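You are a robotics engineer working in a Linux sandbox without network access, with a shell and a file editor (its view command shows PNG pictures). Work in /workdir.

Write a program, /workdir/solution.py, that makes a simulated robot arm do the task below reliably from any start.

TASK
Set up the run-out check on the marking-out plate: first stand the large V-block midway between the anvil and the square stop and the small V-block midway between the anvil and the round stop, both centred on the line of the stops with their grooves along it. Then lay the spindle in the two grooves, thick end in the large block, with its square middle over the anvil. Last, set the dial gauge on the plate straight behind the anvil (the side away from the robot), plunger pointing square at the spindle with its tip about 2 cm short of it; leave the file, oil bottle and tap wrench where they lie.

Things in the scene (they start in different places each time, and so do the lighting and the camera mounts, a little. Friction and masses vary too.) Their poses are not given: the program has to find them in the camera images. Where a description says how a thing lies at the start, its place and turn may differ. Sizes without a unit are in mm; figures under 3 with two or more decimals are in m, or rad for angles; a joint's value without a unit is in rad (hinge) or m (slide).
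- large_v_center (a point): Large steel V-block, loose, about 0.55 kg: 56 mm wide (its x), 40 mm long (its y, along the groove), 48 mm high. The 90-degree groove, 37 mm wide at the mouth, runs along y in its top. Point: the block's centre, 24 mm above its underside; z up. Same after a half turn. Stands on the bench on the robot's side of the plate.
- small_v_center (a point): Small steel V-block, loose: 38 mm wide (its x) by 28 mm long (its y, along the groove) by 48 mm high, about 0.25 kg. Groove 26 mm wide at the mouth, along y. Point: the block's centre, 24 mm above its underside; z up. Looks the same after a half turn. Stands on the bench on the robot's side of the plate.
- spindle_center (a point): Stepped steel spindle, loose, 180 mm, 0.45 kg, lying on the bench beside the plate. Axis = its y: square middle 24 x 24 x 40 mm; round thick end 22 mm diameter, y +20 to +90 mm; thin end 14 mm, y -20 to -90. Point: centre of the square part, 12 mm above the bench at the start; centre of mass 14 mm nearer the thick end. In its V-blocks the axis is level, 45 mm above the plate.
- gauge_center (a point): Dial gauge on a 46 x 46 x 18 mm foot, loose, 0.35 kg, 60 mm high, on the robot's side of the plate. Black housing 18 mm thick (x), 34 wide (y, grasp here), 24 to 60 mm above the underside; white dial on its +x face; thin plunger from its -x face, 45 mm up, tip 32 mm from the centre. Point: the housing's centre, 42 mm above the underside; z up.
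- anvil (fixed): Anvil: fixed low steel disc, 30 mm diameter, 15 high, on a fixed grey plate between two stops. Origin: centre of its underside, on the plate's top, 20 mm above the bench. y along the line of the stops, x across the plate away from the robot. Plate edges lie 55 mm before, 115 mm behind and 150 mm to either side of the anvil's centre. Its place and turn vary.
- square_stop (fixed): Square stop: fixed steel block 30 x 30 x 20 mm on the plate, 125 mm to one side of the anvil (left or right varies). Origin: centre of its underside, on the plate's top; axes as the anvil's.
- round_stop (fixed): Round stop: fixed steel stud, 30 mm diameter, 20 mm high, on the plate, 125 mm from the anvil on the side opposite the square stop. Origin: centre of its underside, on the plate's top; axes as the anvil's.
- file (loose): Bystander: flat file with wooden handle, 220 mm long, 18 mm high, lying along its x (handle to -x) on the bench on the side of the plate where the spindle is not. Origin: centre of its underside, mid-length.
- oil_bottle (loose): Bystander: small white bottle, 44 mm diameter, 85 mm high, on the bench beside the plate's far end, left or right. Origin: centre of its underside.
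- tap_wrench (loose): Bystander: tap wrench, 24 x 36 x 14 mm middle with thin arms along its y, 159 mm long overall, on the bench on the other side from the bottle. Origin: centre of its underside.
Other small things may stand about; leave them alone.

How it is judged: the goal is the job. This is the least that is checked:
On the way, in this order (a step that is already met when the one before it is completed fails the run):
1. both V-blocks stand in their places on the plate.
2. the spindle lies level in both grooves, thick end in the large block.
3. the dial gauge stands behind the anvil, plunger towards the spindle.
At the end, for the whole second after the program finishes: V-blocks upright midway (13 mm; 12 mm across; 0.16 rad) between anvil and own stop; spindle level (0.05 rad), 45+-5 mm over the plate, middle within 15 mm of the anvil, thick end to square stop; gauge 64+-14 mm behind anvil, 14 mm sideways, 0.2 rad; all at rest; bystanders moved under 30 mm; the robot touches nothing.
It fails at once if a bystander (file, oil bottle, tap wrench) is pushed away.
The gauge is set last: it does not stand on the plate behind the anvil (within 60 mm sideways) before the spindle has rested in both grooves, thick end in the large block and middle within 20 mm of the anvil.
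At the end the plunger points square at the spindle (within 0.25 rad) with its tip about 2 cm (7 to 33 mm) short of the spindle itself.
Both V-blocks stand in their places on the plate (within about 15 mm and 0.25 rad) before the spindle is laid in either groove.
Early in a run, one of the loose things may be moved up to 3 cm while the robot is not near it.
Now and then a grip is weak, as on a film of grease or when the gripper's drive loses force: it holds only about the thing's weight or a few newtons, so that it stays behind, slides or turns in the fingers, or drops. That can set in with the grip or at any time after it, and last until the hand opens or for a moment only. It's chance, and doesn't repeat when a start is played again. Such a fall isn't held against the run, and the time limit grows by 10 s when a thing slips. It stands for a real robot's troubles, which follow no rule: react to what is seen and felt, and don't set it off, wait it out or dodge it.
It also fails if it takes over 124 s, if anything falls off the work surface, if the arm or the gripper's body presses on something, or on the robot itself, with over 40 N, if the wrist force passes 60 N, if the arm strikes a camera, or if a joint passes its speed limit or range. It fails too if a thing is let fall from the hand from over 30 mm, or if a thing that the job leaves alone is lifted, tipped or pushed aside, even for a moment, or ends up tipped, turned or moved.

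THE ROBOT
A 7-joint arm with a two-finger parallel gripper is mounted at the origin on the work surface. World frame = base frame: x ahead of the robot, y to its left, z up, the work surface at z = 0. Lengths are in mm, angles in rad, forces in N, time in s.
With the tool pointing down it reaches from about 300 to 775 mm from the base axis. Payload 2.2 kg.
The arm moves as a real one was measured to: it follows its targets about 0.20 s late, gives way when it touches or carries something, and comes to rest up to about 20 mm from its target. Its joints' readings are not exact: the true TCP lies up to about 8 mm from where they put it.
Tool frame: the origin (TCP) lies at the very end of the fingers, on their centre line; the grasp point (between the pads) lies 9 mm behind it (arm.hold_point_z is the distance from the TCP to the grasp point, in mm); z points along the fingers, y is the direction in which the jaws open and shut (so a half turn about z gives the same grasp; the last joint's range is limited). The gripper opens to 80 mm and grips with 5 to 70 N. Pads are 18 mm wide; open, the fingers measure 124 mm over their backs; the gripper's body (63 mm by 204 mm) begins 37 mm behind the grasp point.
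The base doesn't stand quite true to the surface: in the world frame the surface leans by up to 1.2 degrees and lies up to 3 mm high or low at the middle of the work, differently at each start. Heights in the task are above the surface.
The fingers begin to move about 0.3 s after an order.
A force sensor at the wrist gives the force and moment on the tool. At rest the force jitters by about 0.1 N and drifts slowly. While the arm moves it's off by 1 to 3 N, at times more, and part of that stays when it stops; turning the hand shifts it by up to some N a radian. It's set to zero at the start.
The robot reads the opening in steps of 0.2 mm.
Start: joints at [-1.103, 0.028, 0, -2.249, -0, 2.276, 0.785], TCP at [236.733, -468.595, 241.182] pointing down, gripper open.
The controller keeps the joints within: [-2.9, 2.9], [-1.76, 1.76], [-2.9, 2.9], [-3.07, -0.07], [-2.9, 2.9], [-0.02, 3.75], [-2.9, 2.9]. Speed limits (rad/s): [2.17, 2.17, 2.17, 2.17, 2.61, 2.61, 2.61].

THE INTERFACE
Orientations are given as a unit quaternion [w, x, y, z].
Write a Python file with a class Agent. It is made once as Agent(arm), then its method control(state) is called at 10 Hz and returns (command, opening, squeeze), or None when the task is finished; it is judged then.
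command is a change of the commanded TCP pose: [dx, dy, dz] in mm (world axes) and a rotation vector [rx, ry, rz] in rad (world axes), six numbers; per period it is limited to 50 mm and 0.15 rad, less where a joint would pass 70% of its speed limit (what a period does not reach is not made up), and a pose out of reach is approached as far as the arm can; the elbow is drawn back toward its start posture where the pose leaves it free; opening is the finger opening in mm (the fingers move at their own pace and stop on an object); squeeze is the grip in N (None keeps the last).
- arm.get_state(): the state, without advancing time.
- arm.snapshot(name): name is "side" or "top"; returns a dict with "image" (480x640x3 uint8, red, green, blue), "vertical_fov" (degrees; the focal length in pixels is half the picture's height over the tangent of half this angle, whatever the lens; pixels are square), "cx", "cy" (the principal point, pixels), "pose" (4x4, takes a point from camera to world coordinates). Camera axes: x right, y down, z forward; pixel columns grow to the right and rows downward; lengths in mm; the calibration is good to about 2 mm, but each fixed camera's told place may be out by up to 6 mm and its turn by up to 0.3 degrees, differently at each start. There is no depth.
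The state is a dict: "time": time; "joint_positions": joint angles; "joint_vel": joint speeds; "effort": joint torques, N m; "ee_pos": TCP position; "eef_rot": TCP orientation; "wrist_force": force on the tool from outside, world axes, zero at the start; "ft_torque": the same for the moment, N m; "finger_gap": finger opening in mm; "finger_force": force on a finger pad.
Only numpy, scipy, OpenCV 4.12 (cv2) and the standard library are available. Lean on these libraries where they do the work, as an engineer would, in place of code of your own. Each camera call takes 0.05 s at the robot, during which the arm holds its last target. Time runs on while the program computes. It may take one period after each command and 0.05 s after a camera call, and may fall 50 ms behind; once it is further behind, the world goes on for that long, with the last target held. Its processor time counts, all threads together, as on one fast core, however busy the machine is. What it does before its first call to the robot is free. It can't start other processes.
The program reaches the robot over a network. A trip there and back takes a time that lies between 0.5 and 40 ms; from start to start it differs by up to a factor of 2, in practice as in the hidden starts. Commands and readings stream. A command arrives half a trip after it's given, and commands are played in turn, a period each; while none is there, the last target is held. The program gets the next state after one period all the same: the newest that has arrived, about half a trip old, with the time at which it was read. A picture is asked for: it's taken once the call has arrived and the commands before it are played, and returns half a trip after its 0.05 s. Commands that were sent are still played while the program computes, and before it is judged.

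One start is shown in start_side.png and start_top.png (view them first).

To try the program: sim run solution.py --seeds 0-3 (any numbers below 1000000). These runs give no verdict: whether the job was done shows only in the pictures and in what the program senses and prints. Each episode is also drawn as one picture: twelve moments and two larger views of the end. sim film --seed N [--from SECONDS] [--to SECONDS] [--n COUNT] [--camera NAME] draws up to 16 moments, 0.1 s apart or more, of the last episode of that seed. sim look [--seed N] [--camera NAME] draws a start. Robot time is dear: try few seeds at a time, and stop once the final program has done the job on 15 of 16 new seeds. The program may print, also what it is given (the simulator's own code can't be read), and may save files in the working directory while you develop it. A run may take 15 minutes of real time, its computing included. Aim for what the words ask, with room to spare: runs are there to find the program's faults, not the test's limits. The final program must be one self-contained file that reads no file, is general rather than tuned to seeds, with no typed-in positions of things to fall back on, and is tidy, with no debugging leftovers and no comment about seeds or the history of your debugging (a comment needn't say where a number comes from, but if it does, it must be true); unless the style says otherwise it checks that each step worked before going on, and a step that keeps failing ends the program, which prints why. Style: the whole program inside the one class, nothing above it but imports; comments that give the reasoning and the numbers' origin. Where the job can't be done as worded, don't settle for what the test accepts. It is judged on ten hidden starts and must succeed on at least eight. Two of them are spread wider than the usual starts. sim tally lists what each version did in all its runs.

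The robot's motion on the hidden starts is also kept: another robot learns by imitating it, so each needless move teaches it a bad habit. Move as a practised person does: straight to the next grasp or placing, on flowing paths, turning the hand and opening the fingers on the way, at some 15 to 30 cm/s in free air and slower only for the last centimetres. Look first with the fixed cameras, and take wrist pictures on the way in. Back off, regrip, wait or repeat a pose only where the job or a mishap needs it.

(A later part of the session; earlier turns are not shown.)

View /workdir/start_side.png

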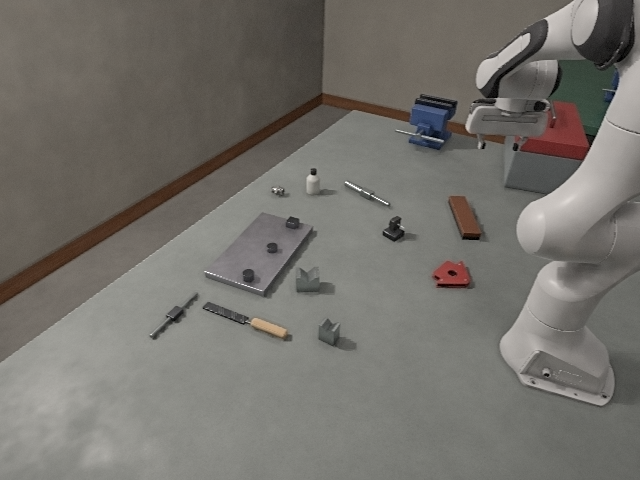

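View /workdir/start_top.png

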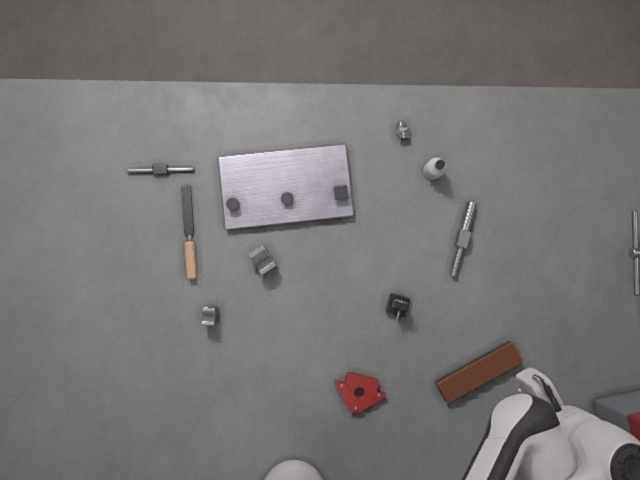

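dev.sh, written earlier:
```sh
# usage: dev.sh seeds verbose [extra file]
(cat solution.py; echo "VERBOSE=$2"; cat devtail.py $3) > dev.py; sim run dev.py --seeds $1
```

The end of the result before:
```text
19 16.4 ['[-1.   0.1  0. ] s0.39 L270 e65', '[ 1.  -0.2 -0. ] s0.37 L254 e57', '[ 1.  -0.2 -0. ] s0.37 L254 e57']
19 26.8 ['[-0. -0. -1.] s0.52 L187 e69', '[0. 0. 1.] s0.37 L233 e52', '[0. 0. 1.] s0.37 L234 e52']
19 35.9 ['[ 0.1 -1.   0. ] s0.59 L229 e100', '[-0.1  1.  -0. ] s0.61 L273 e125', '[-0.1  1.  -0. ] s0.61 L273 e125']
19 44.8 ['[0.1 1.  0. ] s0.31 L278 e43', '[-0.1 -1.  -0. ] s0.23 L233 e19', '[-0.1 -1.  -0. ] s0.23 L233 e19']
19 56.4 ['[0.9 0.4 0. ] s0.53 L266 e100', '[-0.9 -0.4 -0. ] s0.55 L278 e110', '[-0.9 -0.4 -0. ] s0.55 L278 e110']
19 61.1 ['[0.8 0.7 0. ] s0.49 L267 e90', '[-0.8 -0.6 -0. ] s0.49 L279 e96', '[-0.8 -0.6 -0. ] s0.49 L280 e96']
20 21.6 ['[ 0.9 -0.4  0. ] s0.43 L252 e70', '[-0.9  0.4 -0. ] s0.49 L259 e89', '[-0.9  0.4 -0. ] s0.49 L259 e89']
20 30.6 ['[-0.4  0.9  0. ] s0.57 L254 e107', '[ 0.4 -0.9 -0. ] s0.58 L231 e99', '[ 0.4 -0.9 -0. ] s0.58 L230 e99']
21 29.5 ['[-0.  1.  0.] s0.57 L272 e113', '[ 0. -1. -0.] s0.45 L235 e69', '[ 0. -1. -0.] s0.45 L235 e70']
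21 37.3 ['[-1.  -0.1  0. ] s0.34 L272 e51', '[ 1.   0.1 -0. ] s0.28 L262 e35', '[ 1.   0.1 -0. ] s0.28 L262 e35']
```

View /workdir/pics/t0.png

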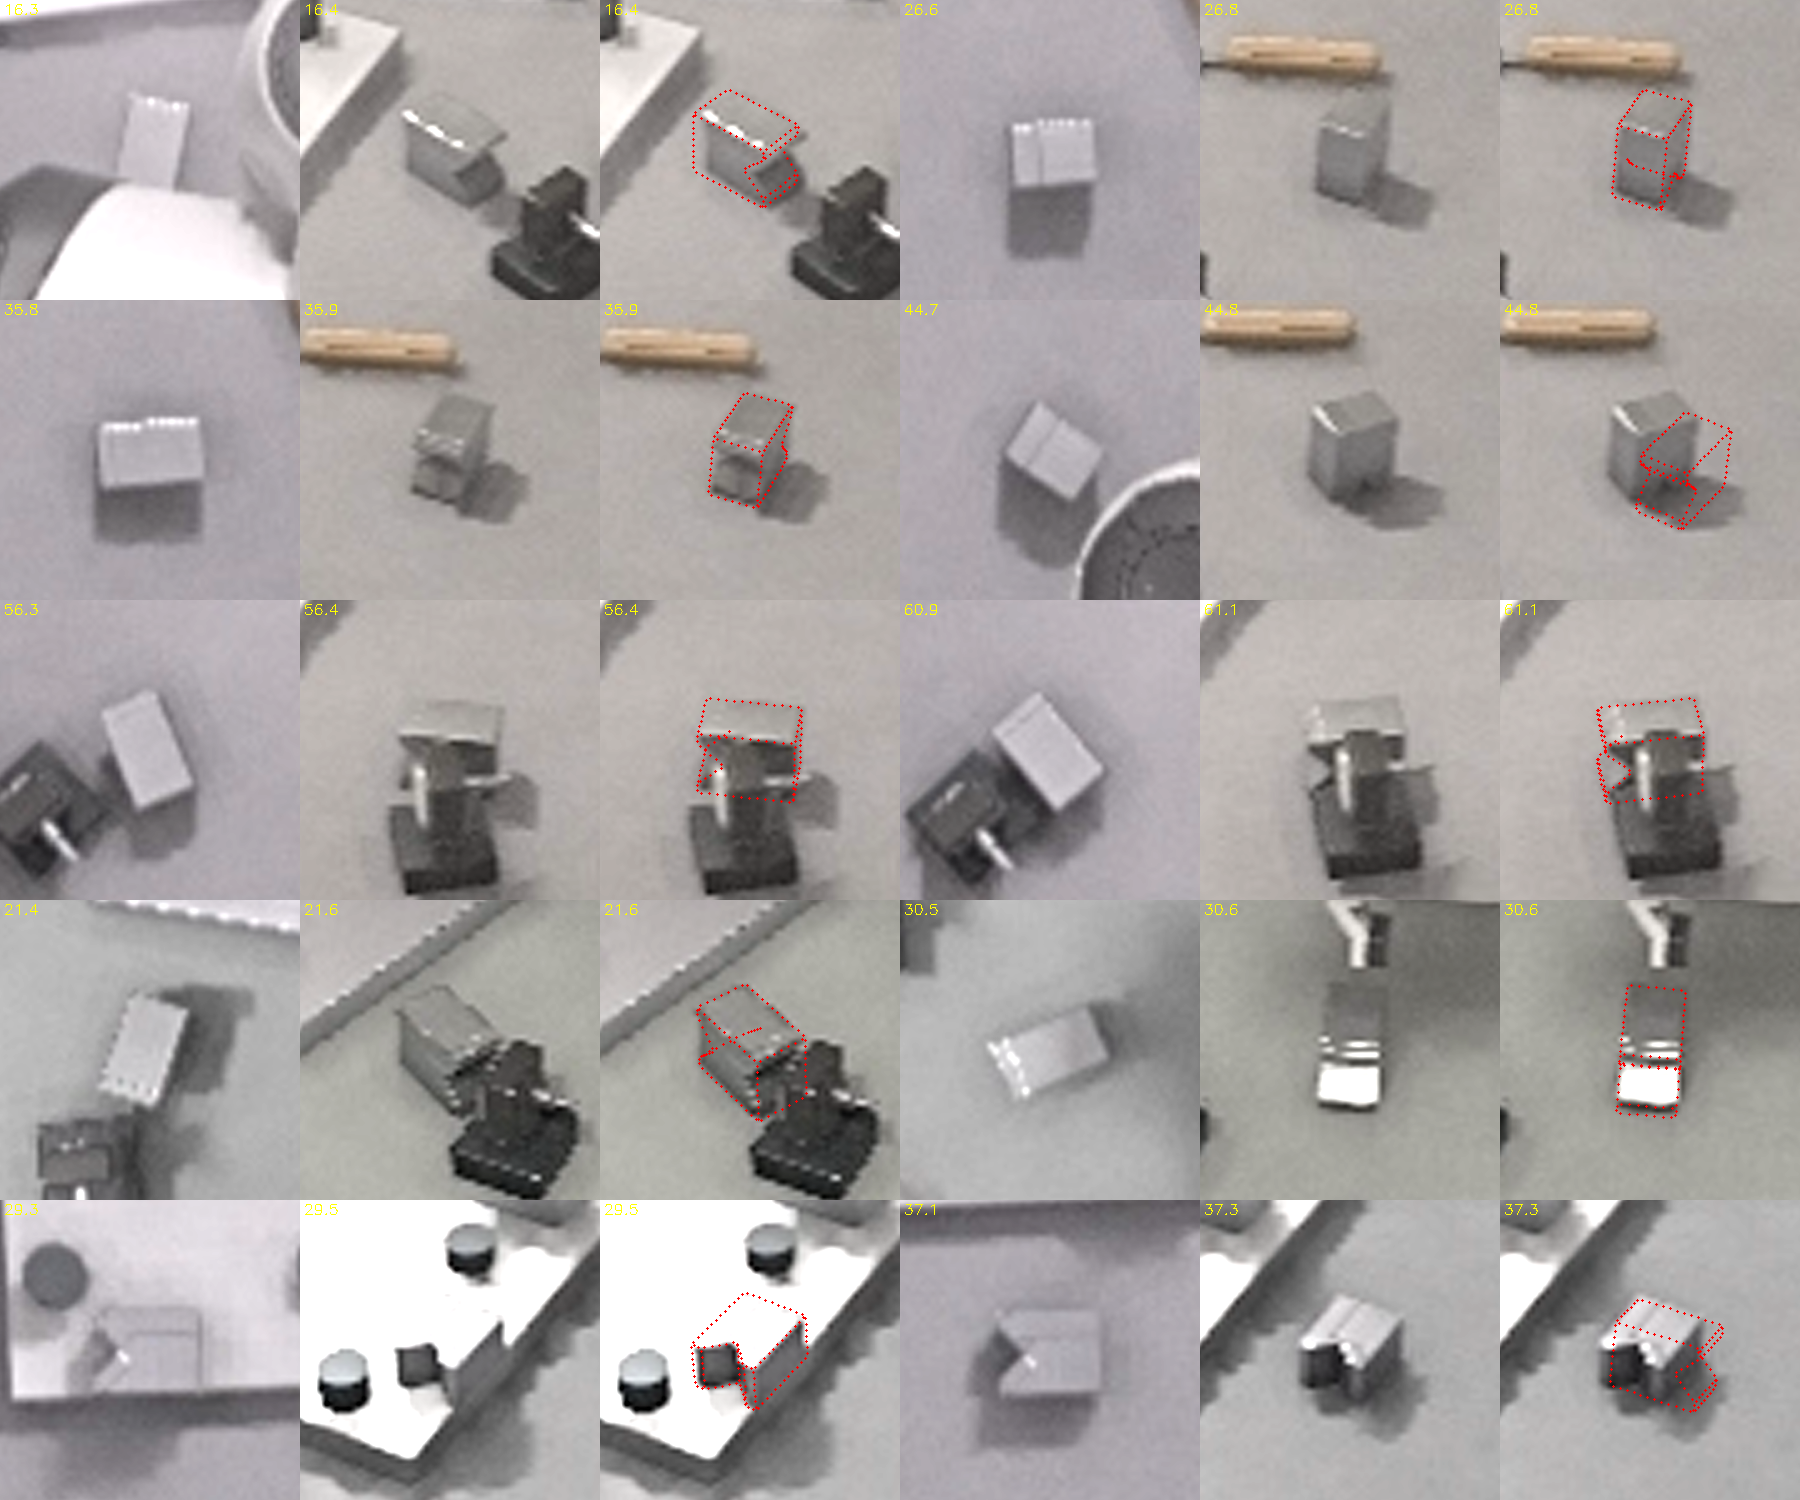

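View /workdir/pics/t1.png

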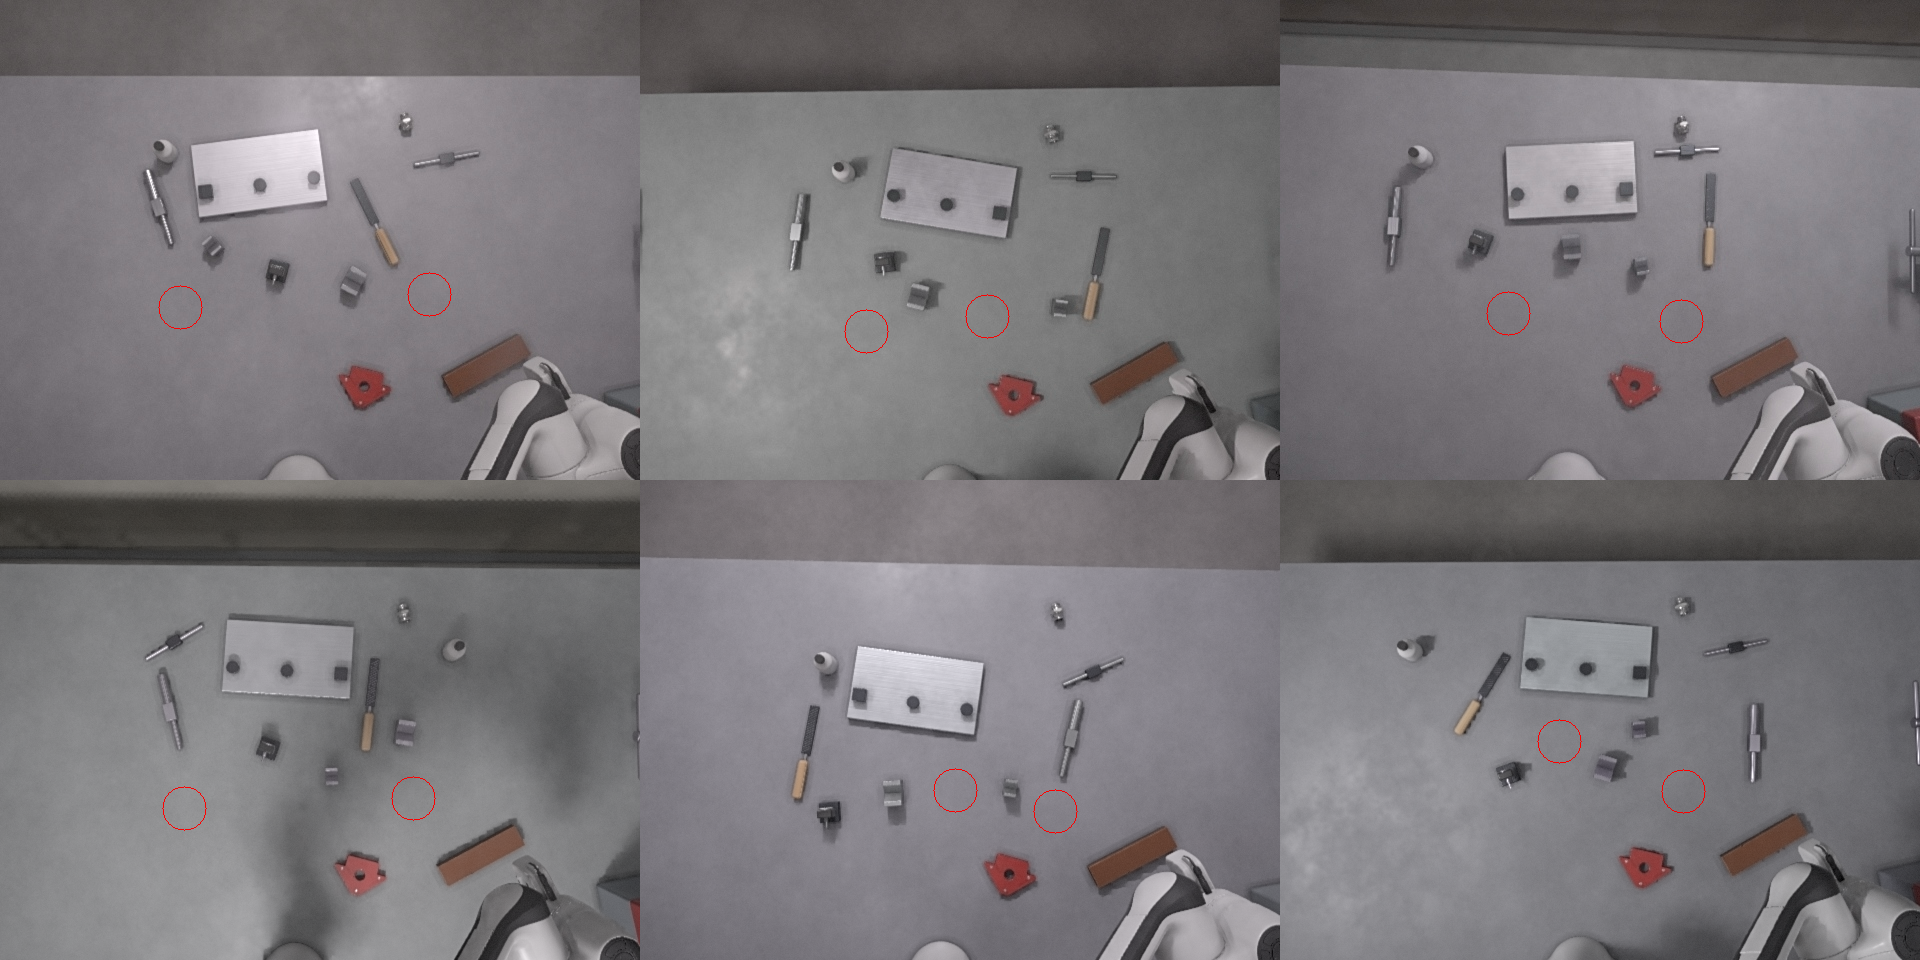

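```bash
cd /workdir && python3 - <<'E'
s=open('solution.py').read()
def rep(a,b):
    global s
    assert s.count(a)==1,a
    s=s.replace(a,b)
rep("""fit.rot[:, 1] @ thing.rot[:, 1])
        return fit
""","""fit.rot[:, 1] @ thing.rot[:, 1])
        elif name != "gauge" and not upright:
            # A block's outline is the same with its groove at the other end. A groove in view adds
            # edges, so here the total length matched decides, not its share.
            flipped = self.refine(name, views, Record(pos=fit.pos, rot=fit.rot * (1, -1, -1)))
            fit = max(fit, flipped, key=lambda fit: (fit.score - 0.15) * fit.length)
        return fit
""")
open('solution.py','w').write(s)
E
bash dev.sh 40-42 0 drop.py 2>&1 | cut -c1-180 | grep -v letgo
```

```text
seed 40: ran (22.97 s, 1.77 s of it while the program computed)
  peaks (forces smoothed over 0.04 s; joint_speed as a share of its limit): {'wrist_N': 7.22, 'joint_speed': 0.57}
  printed:
    large: it slipped out of the fingers; looking again.
    small: it slipped out of the fingers; looking again.
    Traceback (most recent call last):
      File "/workdir/dev.py", line 1059, in control
        try: r=super().control(st)
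               ~~~~~~~~~~~~~~~^^^^
      File "/workdir/dev.py", line 101, in control
        next(self.job)
        ~~~~^^^^^^^^^^
      File "/workdir/dev.py", line 134, in run
        yield from self.transfer(name, self.goal(name), name)
      File "/workdir/dev.py", line 172, in transfer
        grip = yield from self.approach(name, goal, step)
               ^^^^^^^^^^^^^^^^^^^^^^^^^^^^^^^^^^^^^^^^^^
      File "/workdir/dev.py", line 214, in approach
        grip = self.choose_grip(name, goal)
      File "/workdir/dev.py", line 1098, in choose_grip
        g=super().choose_grip(name,goal,keep); s.say('! tight' if g.room<5 else '! top' if s.toppled(name) else '','grip',name,g.way,g.opening,'room %.0f'%g.room,g.pick[3:].round(2
      File "/workdir/dev.py", line 378, in choose_grip
        holds, goals = self.options(name, goal)
                       ~~~~~~~~~~~~^^^^^^^^^^^^
      File "/workdir/dev.py", line 370, in options
        place = self.resting(name, spot, turn @ lie)
      File "/workdir/dev.py", line 775, in resting
        return Record(pos=np.r_[pos[:2], self.floor(pos) + self.half_height(name, rot)], rot=rot)
                                         ~~~~~~~~~~^^^^^
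      File "/workdir/dev.py", line 769, in floor
        return (points - self.things["plate"].pos)[..., :2] @ self.lean + 20 * self.on_plate(points)
                ~~~~~~~^~~~~~~~~~~~~~~~~~~~~~~~~~
    ValueError: operands could not be broadcast together with shapes (2,) (3,) 
    
    LOG 23 slow steps [(0.0, 1.1), (8.8, 0.43), (20.6, 1.06)]
    3.1 ! moved gauge [-22.  11.   0.] ('ts', 0.47)
    5.6 ! DROP planned large 0.75
    6.9 ! it slipped out of the fingers [-21.4  11.8  28.4] gap 1.0
    8.8 ! found large 2 1 0.45 [625.1 -57.4  45.1] up [0.0, 0.0, 1.0]
    13.4 down [1.9 0.8 0.3] gap 55.7
    17.0 ! DROP planned small 0.73
    19.0 ! it slipped out of the fingers [-35.4 -39.4  70.1] gap 1.0
    20.6 ! found small 2 1 0.28 [607.6 -48.4  35.2] up [0.0, 1.0, 0.0]
    20.6 ! found small 2 3 0.28 [607.6 -48.4  35.2] up [0.0, 1.0, 0.0]
    END large [-2.5  0.8] -0.03 | small [ -46.1 -117. ] -0.09 | spindle [-119.2  336. ] -1.50 | gauge [-244.1  126.3] 0.30
seed 41: ran (18.42 s, 1.46 s of it while the program computed)
  peaks (forces smoothed over 0.04 s; joint_speed as a share of its limit): {'wrist_N': 8.02, 'joint_speed': 0.54}
  printed:
    large: it slipped out of the fingers; looking again.
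    small: it slipped out of the fingers; looking again.
    Traceback (most recent call last):
      File "/workdir/dev.py", line 1059, in control
        try: r=super().control(st)
               ~~~~~~~~~~~~~~~^^^^
      File "/workdir/dev.py", line 101, in control
        next(self.job)
        ~~~~^^^^^^^^^^
      File "/workdir/dev.py", line 134, in run
        yield from self.transfer(name, self.goal(name), name)
      File "/workdir/dev.py", line 172, in transfer
        grip = yield from self.approach(name, goal, step)
               ^^^^^^^^^^^^^^^^^^^^^^^^^^^^^^^^^^^^^^^^^^
      File "/workdir/dev.py", line 214, in approach
        grip = self.choose_grip(name, goal)
      File "/workdir/dev.py", line 1098, in choose_grip
        g=super().choose_grip(name,goal,keep); s.say('! tight' if g.room<5 else '! top' if s.toppled(name) else '','grip',name,g.way,g.opening,'room %.0f'%g.room,g.pick[3:].round(2
      File "/workdir/dev.py", line 378, in choose_grip
        holds, goals = self.options(name, goal)
                       ~~~~~~~~~~~~^^^^^^^^^^^^
      File "/workdir/dev.py", line 370, in options
        place = self.resting(name, spot, turn @ lie)
      File "/workdir/dev.py", line 775, in resting
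        return Record(pos=np.r_[pos[:2], self.floor(pos) + self.half_height(name, rot)], rot=rot)
                                         ~~~~~~~~~~^^^^^
      File "/workdir/dev.py", line 769, in floor
        return (points - self.things["plate"].pos)[..., :2] @ self.lean + 20 * self.on_plate(points)
                ~~~~~~~^~~~~~~~~~~~~~~~~~~~~~~~~~
    ValueError: operands could not be broadcast together with shapes (2,) (3,) 
    
    LOG 22 slow steps [(0.0, 1.17), (16.3, 1.05)]
    4.8 ! DROP planned large 0.22
    5.4 ! it slipped out of the fingers [-200.2 -267.8   30.9] gap 1.0
    5.9 ! moved small [26.6  0.5  0. ] ('ts', 0.48)
    5.9 ! found large 1 1 0.55 [ 459.8 -104.9   25.5] up [0.0, 0.0, 1.0]
    10.6 down [-2.3 -0.7 -1.7] gap 55.9
    13.4 ! DROP planned small 0.62
    14.4 ! it slipped out of the fingers [-41.   55.5  78.6] gap 1.0
    16.3 ! found small 2 1 0.25 [628.5 107.4  33.6] up [0.0, 1.0, 0.0]
    16.3 ! found small 2 3 0.39 [572.   14.8  19.5] up [-1.0, 0.0, 0.0]
    END large [-5.   0.9] -0.01 | small [-119.8   -1.5] -0.28 | spindle [-17.9 239.7] -1.31 | gauge [-264.9  -13. ] -0.39
seed 42: ran (77.3 s, 2.57 s of it while the program computed)
  peaks (forces smoothed over 0.04 s; joint_speed as a share of its limit): {'wrist_N': 10.62, 'joint_speed': 0.52}
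  printed:
    large: it slipped out of the fingers; looking again.
    small: it slipped out of the fingers; looking again.
    spindle: it slipped out of the fingers; looking again.
    gauge: it slipped out of the fingers; looking again.
    gauge: it slipped out of the fingers; looking again.
    Done: blocks, spindle and gauge were each seen in place.
    LOG 24 slow steps [(0.0, 0.95), (17.1, 0.23), (29.7, 0.7), (62.2, 0.42), (69.2, 0.43)]
    4.8 ! moved small [-31.    5.6   0. ] ('t', 0.38)
    5.2 ! DROP planned large 0.17
    5.6 ! it slipped out of the fingers [-122.3   57.8   -1.7] gap 1.0
    6.1 ! found large 1 1 0.53 [555.4   5.4  24.8] up [0.0, 0.0, 1.0]
    10.1 down [ 2.9 -2.   0.8] gap 55.7
    13.3 ! DROP planned small 0.69
    14.8 ! it slipped out of the fingers [-29.3 -30.6  41.1] gap 1.0
    17.1 ! found small 2 1 0.54 [640.   58.1  44.7] up [0.0, 0.0, 1.0]
    21.9 down [ 4.1 -0.  12.2] gap 37.7
    25.6 ! DROP planned spindle 0.69
    27.6 ! it slipped out of the fingers [-17.8  71.5  42. ] gap 1.0
    28.2 ! moved large [  3. -28.   0.] ('t', 0.49)
    29.7 ! moved small [2.3 3.8 0. ] ('ts', 0.49)
    29.7 ! found spindle 2 1 0.23 [602.8 139.   13.6] up [0.0, 0.0, 1.0]
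    29.7 ! found spindle 2 3 0.3 [621.   -8.4  32.2] up [0.0, 0.0, 1.0]
    37.1 down [1.7 0.1 1. ] gap 23.8
    43.3 down [-1.   0.7  0.4] gap 55.7
    47.7 down [ 0.3  0.4 -0.3] gap 37.7
    54.9 down [1.3 1.3 0.2] gap 23.8
    58.4 ! DROP planned gauge 0.74
    60.0 ! it slipped out of the fingers [-6.8  6.  66.7] gap 1.0
    62.2 ! found gauge 2 1 0.45 [737.4 -14.8  49.4] up [0.0, 0.0, 1.0]
    66.3 ! it slipped out of the fingers [  7.9 -24.5  35.9] gap 27.0
    69.2 ! found gauge 2 1 0.42 [737.4 -15.   49.4] up [0.0, 0.0, 1.0]
    74.2 down [-1.5 -0.2  0.3] gap 33.7
    END large [-1.8 -0.2] 0.04 | small [-2.  0.] -0.05 | spindle [-0.4 -0.2] -0.01 | gauge [-3.4 -0.1] 0.00
seed 40 drawn, picture: /workdir/pics/film_67_40.png
seed 41 drawn, picture: /workdir/pics/film_67_41.png
seed 42 drawn, picture: /workdir/pics/film_67_42.png
3 run
```

```bash
cd /workdir && python3 - <<'E'
s=open('solution.py').read()
def rep(a,b):
    global s
    assert s.count(a)==1,a
    s=s.replace(a,b)
rep("""return (points - self.things["plate"].pos)[..., :2] @ self.lean""","""return (points[..., :2] - self.things["plate"].pos[:2]) @ self.lean""")
a=s.index("        lost = [thing for thing in self.things.values() if thing.lost]"); b=s.index("    # ------------------------------------------------------------------ grips and paths")
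s=s[:a]+'''        # First close by and asking for a clear fit; then as far as it can tumble, taking a faint one.
        for reach, enough in ((1, self.MATCH), (3, self.TRACE + 0.05)):
            lost = [name for name, thing in self.things.items() if thing.lost]
            if not lost:
                return
            yield from self.uncover(np.vstack(
                [self.things[name].pos + self.grid(14 * reach + 7, 3) for name in lost]
                + [t.pos + self.grid(25, 1) for t in self.things.values() if self.on_plate(t.pos)]))
            yield from self.look()
            for name, thing in self.things.items():
                if thing.lost:
                    self.accept(thing, self.find(name, self.views, reach), enough)
            yield
        for name, thing in self.things.items():
            if thing.lost:
                raise RuntimeError(f"{name} cannot be found again")

    @staticmethod
    def accept(thing, fit, enough):
        if fit.score > enough:
            thing.pos, thing.rot, thing.lost, thing.unseen = fit.pos, fit.rot, False, False

    def uncover(self, spots):
        """Take the shortest step aside that lets both cameras see these spots."""
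        here = self.reference()
        options = [np.r_[here[:2] + shift[:2], 150, here[3], 0, 0] for shift in self.grid(60, 5)]
        options = [self.within_range(p)[0] for p in options if 330 < np.hypot(*p[:2]) < 720]
        vantage = min(options, key=lambda p: np.linalg.norm(p[:2] - here[:2])
                      + 2000 * sum(self.hidden(view, spots, p).mean() for view in self.views))
        _, down = self.travel(vantage, self.hand_points(self.opening))
        while self.clock < down.end + 0.1:
            yield

'''+s[b:]
rep("""                fit = self.find(name, self.views[1:], 1, upright=True)
                if fit.score > self.MATCH + 0.1:
                    thing.pos, thing.rot, thing.lost, thing.unseen = fit.pos, fit.rot, False, False
""","""                self.accept(thing, self.find(name, self.views[1:], 1, upright=True), self.MATCH + 0.12)
""")
open('solution.py','w').write(s)
E
cat > t1.py <<'E'
from rp import *
import rp
H=load(23); V=views(H[-1]); save([v.image[:,:,::-1] for v in V],2)
E
python3 t1.py; bash dev.sh 40-41 0 drop.py 2>&1 | cut -c1-180 | grep -v letgo
```

View /workdir/pics/t0.png

```text
seed 40: ran (79.98 s, 2.45 s of it while the program computed)
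  peaks (forces smoothed over 0.04 s; joint_speed as a share of its limit): {'wrist_N': 7.47, 'joint_speed': 0.71}
  printed:
    large: it slipped out of the fingers; looking again.
    small: it slipped out of the fingers; looking again.
    spindle: the hand met something on the way in; looking again.
    spindle: it slipped out of the fingers; looking again.
    gauge: it slipped out of the fingers; looking again.
    Done: blocks, spindle and gauge were each seen in place.
    LOG 25 slow steps [(0.0, 0.86), (8.8, 0.31), (21.3, 0.21), (30.3, 0.21), (41.7, 0.2), (50.4, 0.18), (52.6, 0.2), (58.2, 0.19), (60.2, 0.21)]
    3.1 ! moved gauge [-21.9  11.    0. ] ('ts', 0.47)
    5.6 ! DROP planned large 0.75
    6.9 ! it slipped out of the fingers [-21.1  11.3  28.3] gap 1.0
    8.9 ! found large 2 1 0.45 [625.4 -57.7  45. ] up [0.0, 0.0, 1.0]
    13.5 down [1.9 0.5 0.3] gap 55.7
    17.1 ! DROP planned small 0.73
    19.1 ! it slipped out of the fingers [-35.4 -39.5  70.2] gap 1.0
    21.4 ! found small 2 1 0.44 [620.1  52.   34.4] up [0.0, 1.0, 0.0]
    21.6 ! top grip small (0, -1, 15) 62 room 10 [-1.88, 0.0, 0.0] [-0.4, 0.0, 0.0]
    22.3 ! top grip small (0, -1, 15) 62 room 10 [-1.88, 0.0, 0.0] [-0.4, 0.0, 0.0]
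    27.9 down [ 2.7 -0.6  0.3] gap 38.1
    28.7 ! found small 1 1 0.29 [ 402.8 -119.4   29.3] up [0.0, 0.0, 1.0]
    30.4 ! found small 2 1 0.57 [397.9 -99.1  19.2] up [0.0, 1.0, 0.0]
    30.6 ! top grip small (0, -1, 8) 62 room 96 [-0.47, 0.79, 0.0] [2.62, -0.79, 0.0]
    31.1 ! top grip small (0, -1, 8) 62 room 96 [-0.47, 0.79, 0.0] [2.62, -0.79, 0.0]
    39.1 down [ 4.8 -3.7 -8.2] gap 37.7
    40.0 ! found small 1 1 0.45 [397.9 -98.   29.2] up [0.0, 0.0, 1.0]
    41.8 ! found small 2 1 0.46 [398.1 -97.2  29.2] up [0.0, 0.0, 1.0]
    47.4 down [-3.5  0.4  0.8] gap 37.7
    50.5 ! found spindle 1 1 0.26 [609.4 333.6  10.5] up [0.0, 0.0, 1.0]
    52.7 ! found spindle 2 1 0.52 [601.7 348.3  10.4] up [0.0, 0.0, 1.0]
    56.6 ! DROP planned spindle 0.40
    57.8 ! it slipped out of the fingers [-32.2 254.8  37.6] gap 1.0
    58.3 ! found spindle 1 1 0.48 [612.5 239.2  11. ] up [0.0, 0.0, 1.0]
    60.3 ! found spindle 2 1 0.54 [611.6 238.7  11. ] up [0.0, 0.0, 1.0]
    63.7 ! moved small [-3.8 -3.3  0. ] ('t', 0.43)
    66.6 down [1.8 1.1 1.9] gap 23.8
    71.0 ! DROP planned gauge 0.19
    71.5 ! it slipped out of the fingers [-208.7  161.    20.5] gap 1.0
    72.0 ! found gauge 1 1 0.57 [501.5 143.5  31.6] up [0.0, 0.0, 1.0]
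    77.0 down [ 2.6 -0.2  0.9] gap 33.7
    END large [-2.9  1.1] 0.00 | small [-6.7 -4.1] 0.03 | spindle [-1.8  1.3] 0.00 | gauge [-2.2  0.2] 0.00
seed 41: ran (94.32 s, 7.0 s of it while the program computed)
  peaks (forces smoothed over 0.04 s; joint_speed as a share of its limit): {'wrist_N': 10.45, 'joint_speed': 0.71}
  printed:
    large: it slipped out of the fingers; looking again.
    small: it slipped out of the fingers; looking again.
    spindle: it slipped out of the fingers; looking again.
    gauge: it slipped out of the fingers; looking again.
    Done: blocks, spindle and gauge were each seen in place.
    LOG 26 slow steps [(0.0, 0.92), (16.5, 0.22), (17.9, 0.8), (27.2, 0.21), (37.7, 0.22), (51.4, 0.21), (52.3, 0.51), (59.6, 0.43), (60.7, 2.03), (72.7, 0.47), (82.7, 0.48)]
    4.9 ! DROP planned large 0.22
    5.5 ! it slipped out of the fingers [-200.7 -267.5   30.8] gap 1.0
    6.0 ! moved small [26.6  0.5  0. ] ('ts', 0.48)
    6.0 ! found large 1 1 0.56 [ 462.6 -105.9   25.5] up [0.0, 0.0, 1.0]
    10.8 down [-2.3 -0.7 -1.8] gap 55.9
    13.6 ! DROP planned small 0.62
    14.6 ! it slipped out of the fingers [-41.4  55.7  78.8] gap 1.0
    16.6 ! found small 2 1 0.28 [620.7 152.   33. ] up [0.0, 1.0, 0.0]
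    18.0 ! found small 2 3 0.62 [571.3  35.7  14.2] up [0.0, 1.0, 0.0]
    18.8 ! tight grip small (0, -1, 14) 62 room -3 [-1.62, 0.0, 0.0] [-0.57, 0.0, 0.0]
    19.4 ! tight grip small (0, -1, 14) 62 room -3 [-1.62, 0.0, 0.0] [-0.57, 0.0, 0.0]
    24.8 down [ 0.5 -0.1  2.9] gap 37.9
    25.6 ! found small 1 1 0.3 [ 437.9 -275.3   27.5] up [0.0, 0.0, 1.0]
    27.2 ! found small 2 1 0.62 [ 433.2 -300.1   17.8] up [0.0, 1.0, 0.0]
    27.5 ! top grip small (0, -1, 7) 62 room 216 [-0.6, 0.79, 0.0] [2.09, -0.79, 0.0]
    35.1 down [ 6.3 -4.8 -2.4] gap 37.9
    35.9 ! found small 1 1 0.43 [ 437.5 -308.7   28. ] up [0.0, 0.0, 1.0]
    37.7 ! found small 2 1 0.47 [ 437.5 -305.7   27.9] up [0.0, 0.0, 1.0]
    43.9 down [-2.5 -1.2  3.1] gap 37.7
    47.5 ! DROP planned spindle 0.87
    49.5 ! it slipped out of the fingers [ 0.2 -0.4 30.5] gap 1.0
    51.4 ! found spindle 2 1 0.31 [679.   94.4  65. ] up [0.0, 0.0, 1.0]
    52.3 ! found spindle 2 3 0.33 [678.8  94.9  65. ] up [0.0, 0.0, 1.0]
    56.2 ! DROP planned gauge 0.62
    57.5 ! it slipped out of the fingers [-65.7 -12.3  78. ] gap 1.0
    59.6 ! found gauge 2 1 0.27 [637.   98.7  40.5] up [0.19, -0.96, 0.2]
    60.7 ! found gauge 2 3 0.43 [531.3 128.6  21.9] up [0.0, -1.0, 0.0]
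    62.7 ! tight grip gauge (1, -1, 14) 70 room 5 [1.29, 0.0, 0.0] [2.34, 0.0, 0.0]
    63.8 ! tight grip gauge (1, -1, 14) 70 room 5 [1.29, 0.0, 0.0] [2.34, 0.0, 0.0]
    70.3 down [2.5 0.3 3.9] gap 45.7
    71.1 ! found gauge 1 1 0.3 [ 410.5 -266.9   33.3] up [0.0, 0.0, 1.0]
    72.8 ! found gauge 2 1 0.41 [ 431.5 -298.3   26.8] up [0.0, -1.0, 0.0]
    73.3 ! top grip gauge (1, -1, 3) 70 room 211 [2.27, -0.79, 0.0] [0.0, 0.79, 0.0]
    80.2 down [-1.4 -2.   1.4] gap 45.5
    81.0 ! found gauge 1 1 0.38 [ 428.9 -300.7   33.8] up [0.0, 0.0, 1.0]
    82.7 ! found gauge 2 1 0.52 [ 428.9 -302.1   33.8] up [0.0, 0.0, 1.0]
    91.4 down [ 0.9  0.8 -1.4] gap 33.7
    END large [-5.9  2. ] 0.01 | small [-3.6 -1.2] 0.00 | spindle [-3.2  0.9] 0.05 | gauge [-3.7  0.7] 0.00
seed 40 drawn, picture: /workdir/pics/film_69_40.png
seed 41 drawn, picture: /workdir/pics/film_69_41.png
2 run
```

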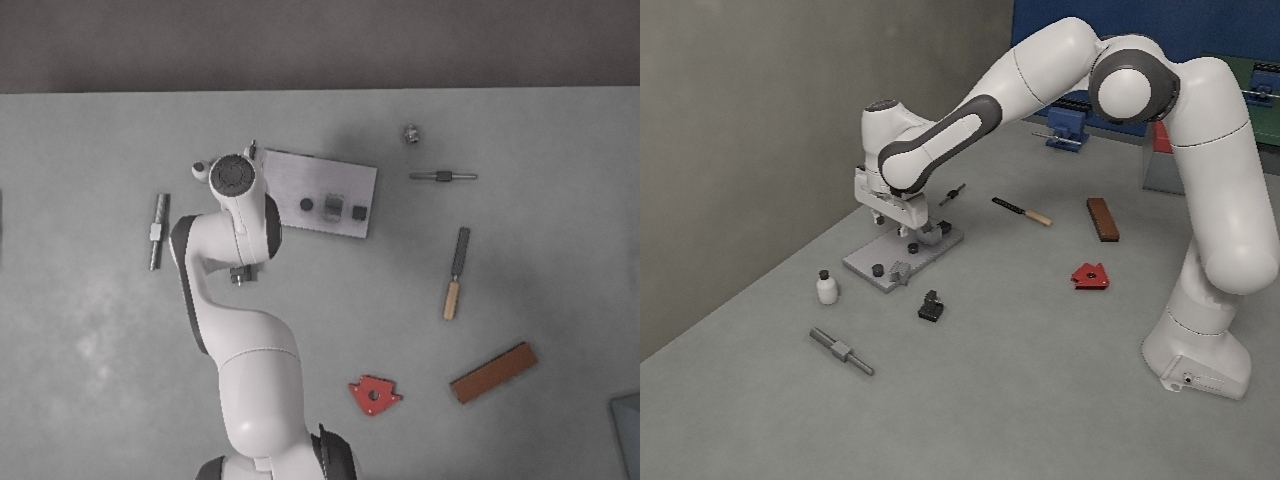

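```bash
cd /workdir && python3 lg.py 25 46.8 50.6 | cut -c1-200; sim tally | tail -3
```

```text
46.86 [649.4  47.0  80.8] 1.53 ref [19.0  8.1 -7.4] trim [-3.1 -5.4  8.5] F [ 0.9 -0.7 -1.8] M [ 4 -6 -1] op 0 gap 37.7 ff 49.9 cpu 0.00
46.96 [660.9  53.6  77.0] 1.47 ref [ 11.0   3.5 -14.3] trim [-3.3 -5.4  8.4] F [ 0.9  0.1 -1.8] M [  9 -14  -4] op 0 gap 37.7 ff 49.9 cpu 0.00
47.06 [667.1  57.4  69.1] 1.44 ref [  5.6   0.2 -16.6] trim [-3.5 -5.3  8.4] F [ 0.5  0.4 -1.8] M [ 6 -7 -1] op 0 gap 37.7 ff 49.9 cpu 0.00
47.16 [668.7  58.3  58.9] 1.42 ref [  4.0  -0.7 -11.0] trim [-4.2 -5.3  8.4] F [-0.1 -0.6 -2.5] M [ 1 -2  0] op 0 gap 37.7 ff 49.9 cpu 0.00
47.26 [668.9  58.0  50.6] 1.41 ref [ 3.9 -0.4 -5.1] trim [-5.2 -5.4  8.4] F [-0.0 -0.7 -3.2] M [-2  2 -2] op 0 gap 37.7 ff 49.9 cpu 0.00
47.36 [669.2  58.0  45.8] 1.40 ref [0.0 0.0 0.0] trim [-5.2 -5.4  8.4] F [-4.5  0.8  9.0] M [19 72 -3] op 62 gap 37.7 ff 49.9 cpu 0.00
47.46 [671.0  58.1  45.6] 1.40 ref [-1.7 -0.2  0.2] trim [-5.2 -5.4  8.4] F [ 0.1 -0.1 -2.2] M [ 2 -3 -2] op 62 gap 37.7 ff 49.9 cpu 0.01
47.62 [670.7  58.0  45.7] 1.40 ref [-1.5 -0.1  0.1] trim [-5.2 -5.4  8.4] F [-0.3  0.1  0.8] M [ 5  1 -1] op 62 gap 37.7 ff 49.9 cpu 0.02
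47.77 [670.6  58.0  45.4] 1.40 ref [-1.4 -0.0  0.3] trim [-4.7 -5.3  8.4] F [-0.4 -0.1 -0.2] M [ 2  7 -2] op 62 gap 44.6 ff 0.0 cpu 0.02
47.87 [670.6  58.0  45.2] 1.40 ref [-1.3 -0.0  3.2] trim [-4.3 -5.3  8.2] F [-0.4 -0.2 -0.3] M [0 3 1] op 62 gap 54.3 ff 0.0 cpu 0.00
47.97 [670.6  58.0  45.3] 1.40 ref [-1.4  0.0 14.7] trim [-4.0 -5.2  7.6] F [-0.3 -0.2 -0.6] M [1 0 0] op 48 gap 61.0 ff 0.0 cpu 0.00
48.07 [671.4  58.1  48.3] 1.40 ref [-2.4  0.9 26.9] trim [-3.6 -5.2  6.8] F [-0.6 -0.3 -1.4] M [ 0  3 -1] op 48 gap 61.9 ff 0.0 cpu 0.00
48.17 [672.1  58.5  59.0] 1.39 ref [-3.7  3.6 25.6] trim [-3.3 -5.2  6.5] F [-0.7  0.2 -1.0] M [-1  3  0] op 48 gap 61.9 ff 0.0 cpu 0.00
48.27 [672.4  59.6  74.4] 1.39 ref [-5.3  8.6 11.4] trim [-2.9 -5.3  6.6] F [0.2 0.1 0.3] M [-3  3  0] op 48 gap 61.9 ff 0.0 cpu 0.00
48.37 [671.8  62.8  86.7] 1.37 ref [-6.5 15.0 -0.9] trim [-2.5 -5.4  7.0] F [-0.2 -0.6  0.9] M [-4  1  2] op 48 gap 55.9 ff 0.0 cpu 0.00
48.47 [669.5  69.3  91.2] 1.33 ref [-6.8 21.7 -5.4] trim [-2.3 -5.5  7.2] F [ 0.1 -0.9  0.9] M [-5 -1  1] op 48 gap 49.2 ff 0.0 cpu 0.00
48.57 [665.5  79.8  89.9] 1.28 ref [-6.0 27.8 -4.2] trim [-2.3 -5.6  7.3] F [-0.1 -1.0  0.5] M [-6  2  1] op 48 gap 48.0 ff 0.0 cpu 0.00
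48.67 [660.7  94.4  87.2] 1.22 ref [-5.1 33.0 -1.4] trim [-2.4 -5.6  7.3] F [ 0.1 -1.3  0.2] M [-2  1  1] op 48 gap 48.0 ff 0.0 cpu 0.00
48.77 [656.2 112.3  85.5] 1.14 ref [-5.0 37.3  0.3] trim [-2.4 -5.6  7.3] F [-0.5 -0.6  0.2] M [-1  0  1] op 48 gap 48.0 ff 0.0 cpu 0.00
48.87 [652.0 133.3  85.2] 1.04 ref [-5.6 40.3  0.6] trim [-2.4 -5.6  7.3] F [-0.2 -1.1 -1.0] M [1 0 1] op 48 gap 48.0 ff 0.0 cpu 0.00
48.97 [647.2 156.5  85.5] 0.93 ref [-5.7 42.2  0.3] trim [-2.5 -5.6  7.3] F [-0.4 -0.8  0.0] M [ 1 -2  1] op 48 gap 48.0 ff 0.0 cpu 0.00
49.07 [637.6 195.6  86.2] 0.73 ref [-4.0 42.7 -0.4] trim [-2.5 -5.6  7.3] F [-0.2 -0.9  0.2] M [ 0 -2  0] op 48 gap 48.0 ff 0.0 cpu 0.01
49.23 [629.9 228.2  86.6] 0.58 ref [-3.1 44.9 -0.8] trim [-2.6 -5.6  7.3] F [-0.5  0.5  1.0] M [8 2 4] op 48 gap 48.0 ff 0.0 cpu 0.04
49.38 [626.8 249.0  86.3] 0.49 ref [-3.9 44.4 -0.6] trim [-2.6 -5.6  7.3] F [-0.3 -0.7 -0.3] M [ 6 -1  4] op 48 gap 48.0 ff 0.0 cpu 0.00
49.48 [623.7 270.2  85.5] 0.38 ref [-4.3 40.7 -2.5] trim [-2.7 -5.6  7.3] F [-0.6 -0.5  0.6] M [-1 -2  1] op 48 gap 48.0 ff 0.0 cpu 0.00
49.58 [620.1 292.7  84.0] 0.25 ref [-3.4 32.2 -9.6] trim [-2.7 -5.6  7.3] F [0.6 0.5 0.3] M [ 8 -2 -2] op 48 gap 48.0 ff 0.0 cpu 0.00
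49.67 [615.4 312.9  79.7] 0.14 ref [ -0.8  22.4 -19.6] trim [-2.7 -5.6  7.3] F [0.0 0.3 0.5] M [12  1 -2] op 48 gap 48.0 ff 0.0 cpu 0.00
49.77 [610.7 328.0  70.3] 0.06 ref [  2.6  14.1 -27.9] trim [-2.9 -5.7  7.3] F [-1.4  1.2  0.6] M [13  3  1] op 48 gap 48.0 ff 0.0 cpu 0.00
49.88 [608.2 337.0  55.8] 0.00 ref [  4.2   9.0 -30.5] trim [-3.2 -5.7  7.2] F [-1.1  1.0  0.5] M [11  0  0] op 48 gap 48.0 ff 0.0 cpu 0.00
49.98 [607.7 340.6  37.8] -0.04 ref [  4.5   6.7 -25.3] trim [-3.5 -6.0  7.1] F [-0.5 -0.0 -0.2] M [10 -2 -1] op 48 gap 48.0 ff 0.0 cpu 0.00
50.08 [607.8 341.4  20.1] -0.06 ref [0.0 0.0 0.0] trim [-3.9 -6.6  6.8] F [-3.8 -1.6 10.7] M [23 71  2] op 48 gap 48.0 ff 7.8 cpu 0.00
50.17 [608.0 342.1   7.8] -0.07 ref [-0.2 -0.7 12.3] trim [-4.4 -7.5  6.1] F [-0.2  0.0 -1.2] M [ 9 -4 -1] op 48 gap 48.0 ff 0.0 cpu 0.00
50.27 [608.5 342.1   6.4] -0.07 ref [-0.7 -0.8 13.7] trim [-4.5 -7.8  5.2] F [-0.5 -0.0 -1.0] M [8 0 0] op 48 gap 48.0 ff 0.0 cpu 0.01
50.43 [610.6 341.7  13.3] -0.08 ref [-2.8 -0.4  6.8] trim [-3.4 -7.0  3.7] F [-0.1 -0.4 -0.2] M [ 4 -4  0] op 48 gap 48.0 ff 0.0 cpu 0.18
version 12, dev.py: 3 runs, on seeds 40-42; peak wrist force 11 N, highest fall 48 mm, largest shift of a thing to be left alone 0 mm
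version 13, dev.py: 2 runs, on seeds 40-41; peak wrist force 10 N, highest fall 67 mm, largest shift of a thing to be left alone 0 mm
The program as it stands hasn't run.
```

```bash
cd /workdir && cat > t2.py <<'E'
import pickle,numpy as np,sys
np.set_printoptions(suppress=True,precision=1,linewidth=200,floatmode='fixed')
for k in map(int,sys.argv[1:]):
    log,shots,ev,X=pickle.load(open('log/r%03d.pkl'%k,'rb')); out=[]
    T=np.array([l[0]['time'] for l in log])
    for i in range(1,len(log)):
        if log[i][4]==0 and log[i-1][4]>0 and abs(log[i][1][4])<.2:
            goal=log[i][2]; j=i
            while j>0 and log[j][1][2]<goal[2]+24 and i-j<20: j-=1
            a,b=log[j][1],log[j+1][1]; u=(a[2]-goal[2]-20)/(a[2]-b[2]+1e-9); p=a+np.clip(u,0,1)*(b-a)
            jaw=np.array([-np.sin(goal[3]),np.cos(goal[3])]); r=goal[:2]/np.hypot(*goal[:2])
            e=(p-goal)[:2]
            out.append('op%d jaw %4.1f (rad %4.1f tan %4.1f yaw %.2f) end %4.1f'%(log[i-1][4],e@jaw,e@r,e@[-r[1],r[0]],p[3]-goal[3],(log[i][1]-goal)[:2]@jaw))
    print(k,'\n   '.join(out))
E
python3 t2.py 11 12 13 14 15 16 24 25 26; python3 lg.py 25 0 0 x | sed -n '/^4[789]\./p;/^5[0-6]\./p' | cut -c1-200
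```

```text
11 op80 jaw -1.8 (rad -3.0 tan  3.9 yaw 0.01) end -0.4
   op62 jaw  4.1 (rad  3.2 tan  3.7 yaw -0.02) end  2.9
   op48 jaw  0.2 (rad -5.3 tan  1.2 yaw -0.02) end -0.3
   op58 jaw  1.5 (rad -1.3 tan  2.2 yaw -0.02) end  0.2
12 op80 jaw -0.1 (rad -0.5 tan -2.3 yaw -0.01) end -1.3
   op62 jaw -1.6 (rad -1.8 tan  1.0 yaw -0.01) end -1.3
   op48 jaw  7.1 (rad -4.6 tan  6.0 yaw -0.05) end  1.6
   op58 jaw -7.0 (rad -0.2 tan -8.0 yaw 0.05) end -0.9
13 op80 jaw -1.7 (rad -1.9 tan -1.0 yaw 0.00) end -1.0
   op62 jaw -1.4 (rad -0.6 tan -3.0 yaw -0.00) end -1.0
   op48 jaw  4.0 (rad  0.1 tan  4.7 yaw -0.01) end -4.5
   op58 jaw -0.5 (rad -3.1 tan -0.5 yaw -0.01) end  0.1
14 op80 jaw -2.5 (rad -2.5 tan  0.5 yaw -0.00) end -0.9
   op62 jaw -1.5 (rad -1.0 tan -1.4 yaw -0.03) end -0.6
   op48 jaw -0.5 (rad -5.1 tan  1.4 yaw -0.03) end -0.4
   op48 jaw  4.5 (rad  8.2 tan  1.3 yaw 0.01) end  2.9
   op58 jaw -0.9 (rad -1.3 tan -0.8 yaw 0.02) end  0.2
15 op80 jaw  2.2 (rad -3.3 tan  6.3 yaw 0.00) end  1.2
   op52 jaw  4.1 (rad  7.4 tan -0.8 yaw -0.07) end  3.2
   op48 jaw  0.5 (rad -2.9 tan -1.0 yaw 0.00) end -0.4
   op58 jaw -0.9 (rad -5.2 tan  1.5 yaw -0.02) end -0.5
16 op80 jaw -2.0 (rad -1.9 tan  0.9 yaw 0.00) end -0.6
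   op62 jaw -2.8 (rad -3.2 tan  3.0 yaw 0.01) end -0.6
   op48 jaw  8.7 (rad -3.3 tan  8.6 yaw -0.05) end  0.9
   op58 jaw  1.2 (rad -0.2 tan  1.3 yaw -0.01) end -0.1
24 op80 jaw -2.0 (rad -2.1 tan  1.0 yaw 0.00) end -1.0
   op80 jaw -2.0 (rad -1.9 tan -0.5 yaw 0.00) end -1.5
   op62 jaw  1.0 (rad  0.2 tan  1.7 yaw -0.00) end  0.7
   op62 jaw  0.8 (rad  0.9 tan -0.8 yaw 0.01) end  0.6
   op48 jaw -1.7 (rad -7.3 tan  3.6 yaw -0.04) end -0.6
   op48 jaw  0.2 (rad -1.8 tan  0.9 yaw 0.01) end -0.3
   op80 jaw -1.7 (rad -1.8 tan  0.2 yaw -0.00) end -0.1
   op62 jaw -7.3 (rad -5.6 tan  6.4 yaw 0.01) end -1.2
   op48 jaw -1.3 (rad -5.0 tan  2.1 yaw -0.00) end -1.8
   op58 jaw  0.6 (rad -2.4 tan  2.8 yaw -0.03) end -0.7
   op58 jaw -3.6 (rad -8.2 tan -4.5 yaw 0.00) end -0.4
   op58 jaw  0.8 (rad  0.5 tan  0.9 yaw 0.01) end -0.9
25 op80 jaw -1.4 (rad -1.6 tan -0.1 yaw 0.01) end  0.4
   op80 jaw  0.2 (rad  0.3 tan  0.4 yaw 0.00) end  0.5
   op62 jaw -1.8 (rad -0.2 tan -4.2 yaw 0.01) end  0.2
   op62 jaw  0.6 (rad  0.5 tan -0.4 yaw 0.00) end  0.5
   op62 jaw -0.7 (rad  0.7 tan  0.6 yaw 0.01) end -0.9
   op48 jaw -5.3 (rad -7.7 tan -1.0 yaw 0.00) end -1.0
   op48 jaw -2.2 (rad -3.6 tan  0.7 yaw -0.01) end -0.1
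   op58 jaw -0.4 (rad -1.9 tan -0.1 yaw -0.01) end  0.2
   op58 jaw  0.9 (rad -0.9 tan  1.0 yaw 0.00) end  0.4
26 op80 jaw -3.7 (rad -5.2 tan -6.0 yaw 0.02) end  0.2
   op80 jaw -1.1 (rad -1.3 tan -0.6 yaw -0.00) end -0.4
   op50 jaw  1.6 (rad  0.8 tan  2.2 yaw -0.04) end -0.9
   op62 jaw  0.3 (rad  0.4 tan  0.4 yaw -0.00) end  0.8
   op62 jaw  0.5 (rad -2.9 tan  0.8 yaw -0.00) end -0.1
   op48 jaw -2.7 (rad -8.1 tan -2.0 yaw 0.05) end -1.7
   op58 jaw -6.4 (rad  2.6 tan  5.8 yaw -0.05) end -2.5
   op70 jaw -0.2 (rad -0.1 tan -0.5 yaw -0.01) end  1.9
   op58 jaw -3.3 (rad  4.1 tan  0.3 yaw -0.01) end -2.7
47.4 down [-3.5  0.4  0.8] gap 37.7
47.7 look at [671.  58.  46.] v [ 0. -0. -0.] fix [-9.4  1.5] [] {'disc': ('t', 0.88), 'pads': (0.23, array([2.4, 1.8, 5.6])), 'spindle': ('ts', 0.54), 'large': ('t', 0.48), 'gauge': ('s', 0.54), 'bot
47.8  grip spindle (0, 1, 0) 48 room 21 [-0.09, 0.0, 0.0] [-1.74, 0.0, 0.0]
47.8 travel up 40 0.5s over 0.1-2.3 down -81 1.6-2.4
49.3 look at [630. 228.  87.] v [-43. 203.   0.] fix [-9.9 -1. ] [] {'disc': ('t', 0.77), 'spindle': ('s', 0.47), 'large': ('t', 0.49), 'gauge': ('ts', 0.44), 'bottle': ('s', 0.61), 'small': ('t', 0.4
49.3  grip spindle (0, 1, 0) 48 room 22 [-0.09, 0.0, 0.0] [-1.74, 0.0, 0.0]
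50.1 ! letgo spindle the hand met something on the way in
50.5 look at [611. 342.  13.] v [16.  9. 41.] fix [-10.1  -2.1] [] {'disc': ('t', 0.8), 'pads': (0.33, array([-4. , -4.5, -0.7])), 'large': ('t', 0.47), 'gauge': ('ts', 0.45), 'bottle': ('t', 0.66), '
50.5 ! found spindle 1 1 0.26 [609.4 333.6  10.5] up [0.0, 0.0, 1.0]
50.5 travel up 130 0.9s over 0.1-1.7 down 0 1.6-1.7
52.7 look at [358. 216. 158.] v [6. 6. 2.] fix [-8.6 -0.9] [] {'disc': ('t', 0.8), 'large': ('ts', 0.44), 'gauge': ('t', 0.5), 'bottle': ('ts', 0.65), 'small': ('ts', 0.37)}
52.7 ! found spindle 2 1 0.52 [601.7 348.3  10.4] up [0.0, 0.0, 1.0]
53.0  grip spindle (0, 1, 0) 48 room 22 [-0.09, 0.0, 0.0] [-1.74, 0.0, 0.0]
53.0 travel up 0 0.1s over 0.0-1.6 down -146 0.6-2.9
54.0 look at [494. 284. 144.] v [214. 103. -35.] fix [-14.6  -4.8] [] {'disc': ('t', 0.79), 'pads': (0.29, array([-4.8, -3.6,  2.8])), 'spindle': ('ts', 0.51), 'large': ('t', 0.47), 'gauge': ('ts', 0.
54.0  grip spindle (0, 1, 0) 48 room 22 [-0.09, 0.0, 0.0] [-1.74, 0.0, 0.0]
56.2 look at [611. 347.   6.] v [2. 1. 1.] fix [-11.2  -1.5] [] {'disc': ('t', 0.79), 'pads': (0.3, array([-3.3, -3.8,  1.4])), 'large': ('t', 0.47), 'gauge': ('ts', 0.46), 'bottle': ('t', 0.66), 'sma
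56.6  held spindle gap 23.6 off [-0.7 -0.1  1.9]
56.6 travel up 95 0.7s over 0.1-2.5 down -30 2.1-2.6
56.6 ! DROP planned spindle 0.40
```

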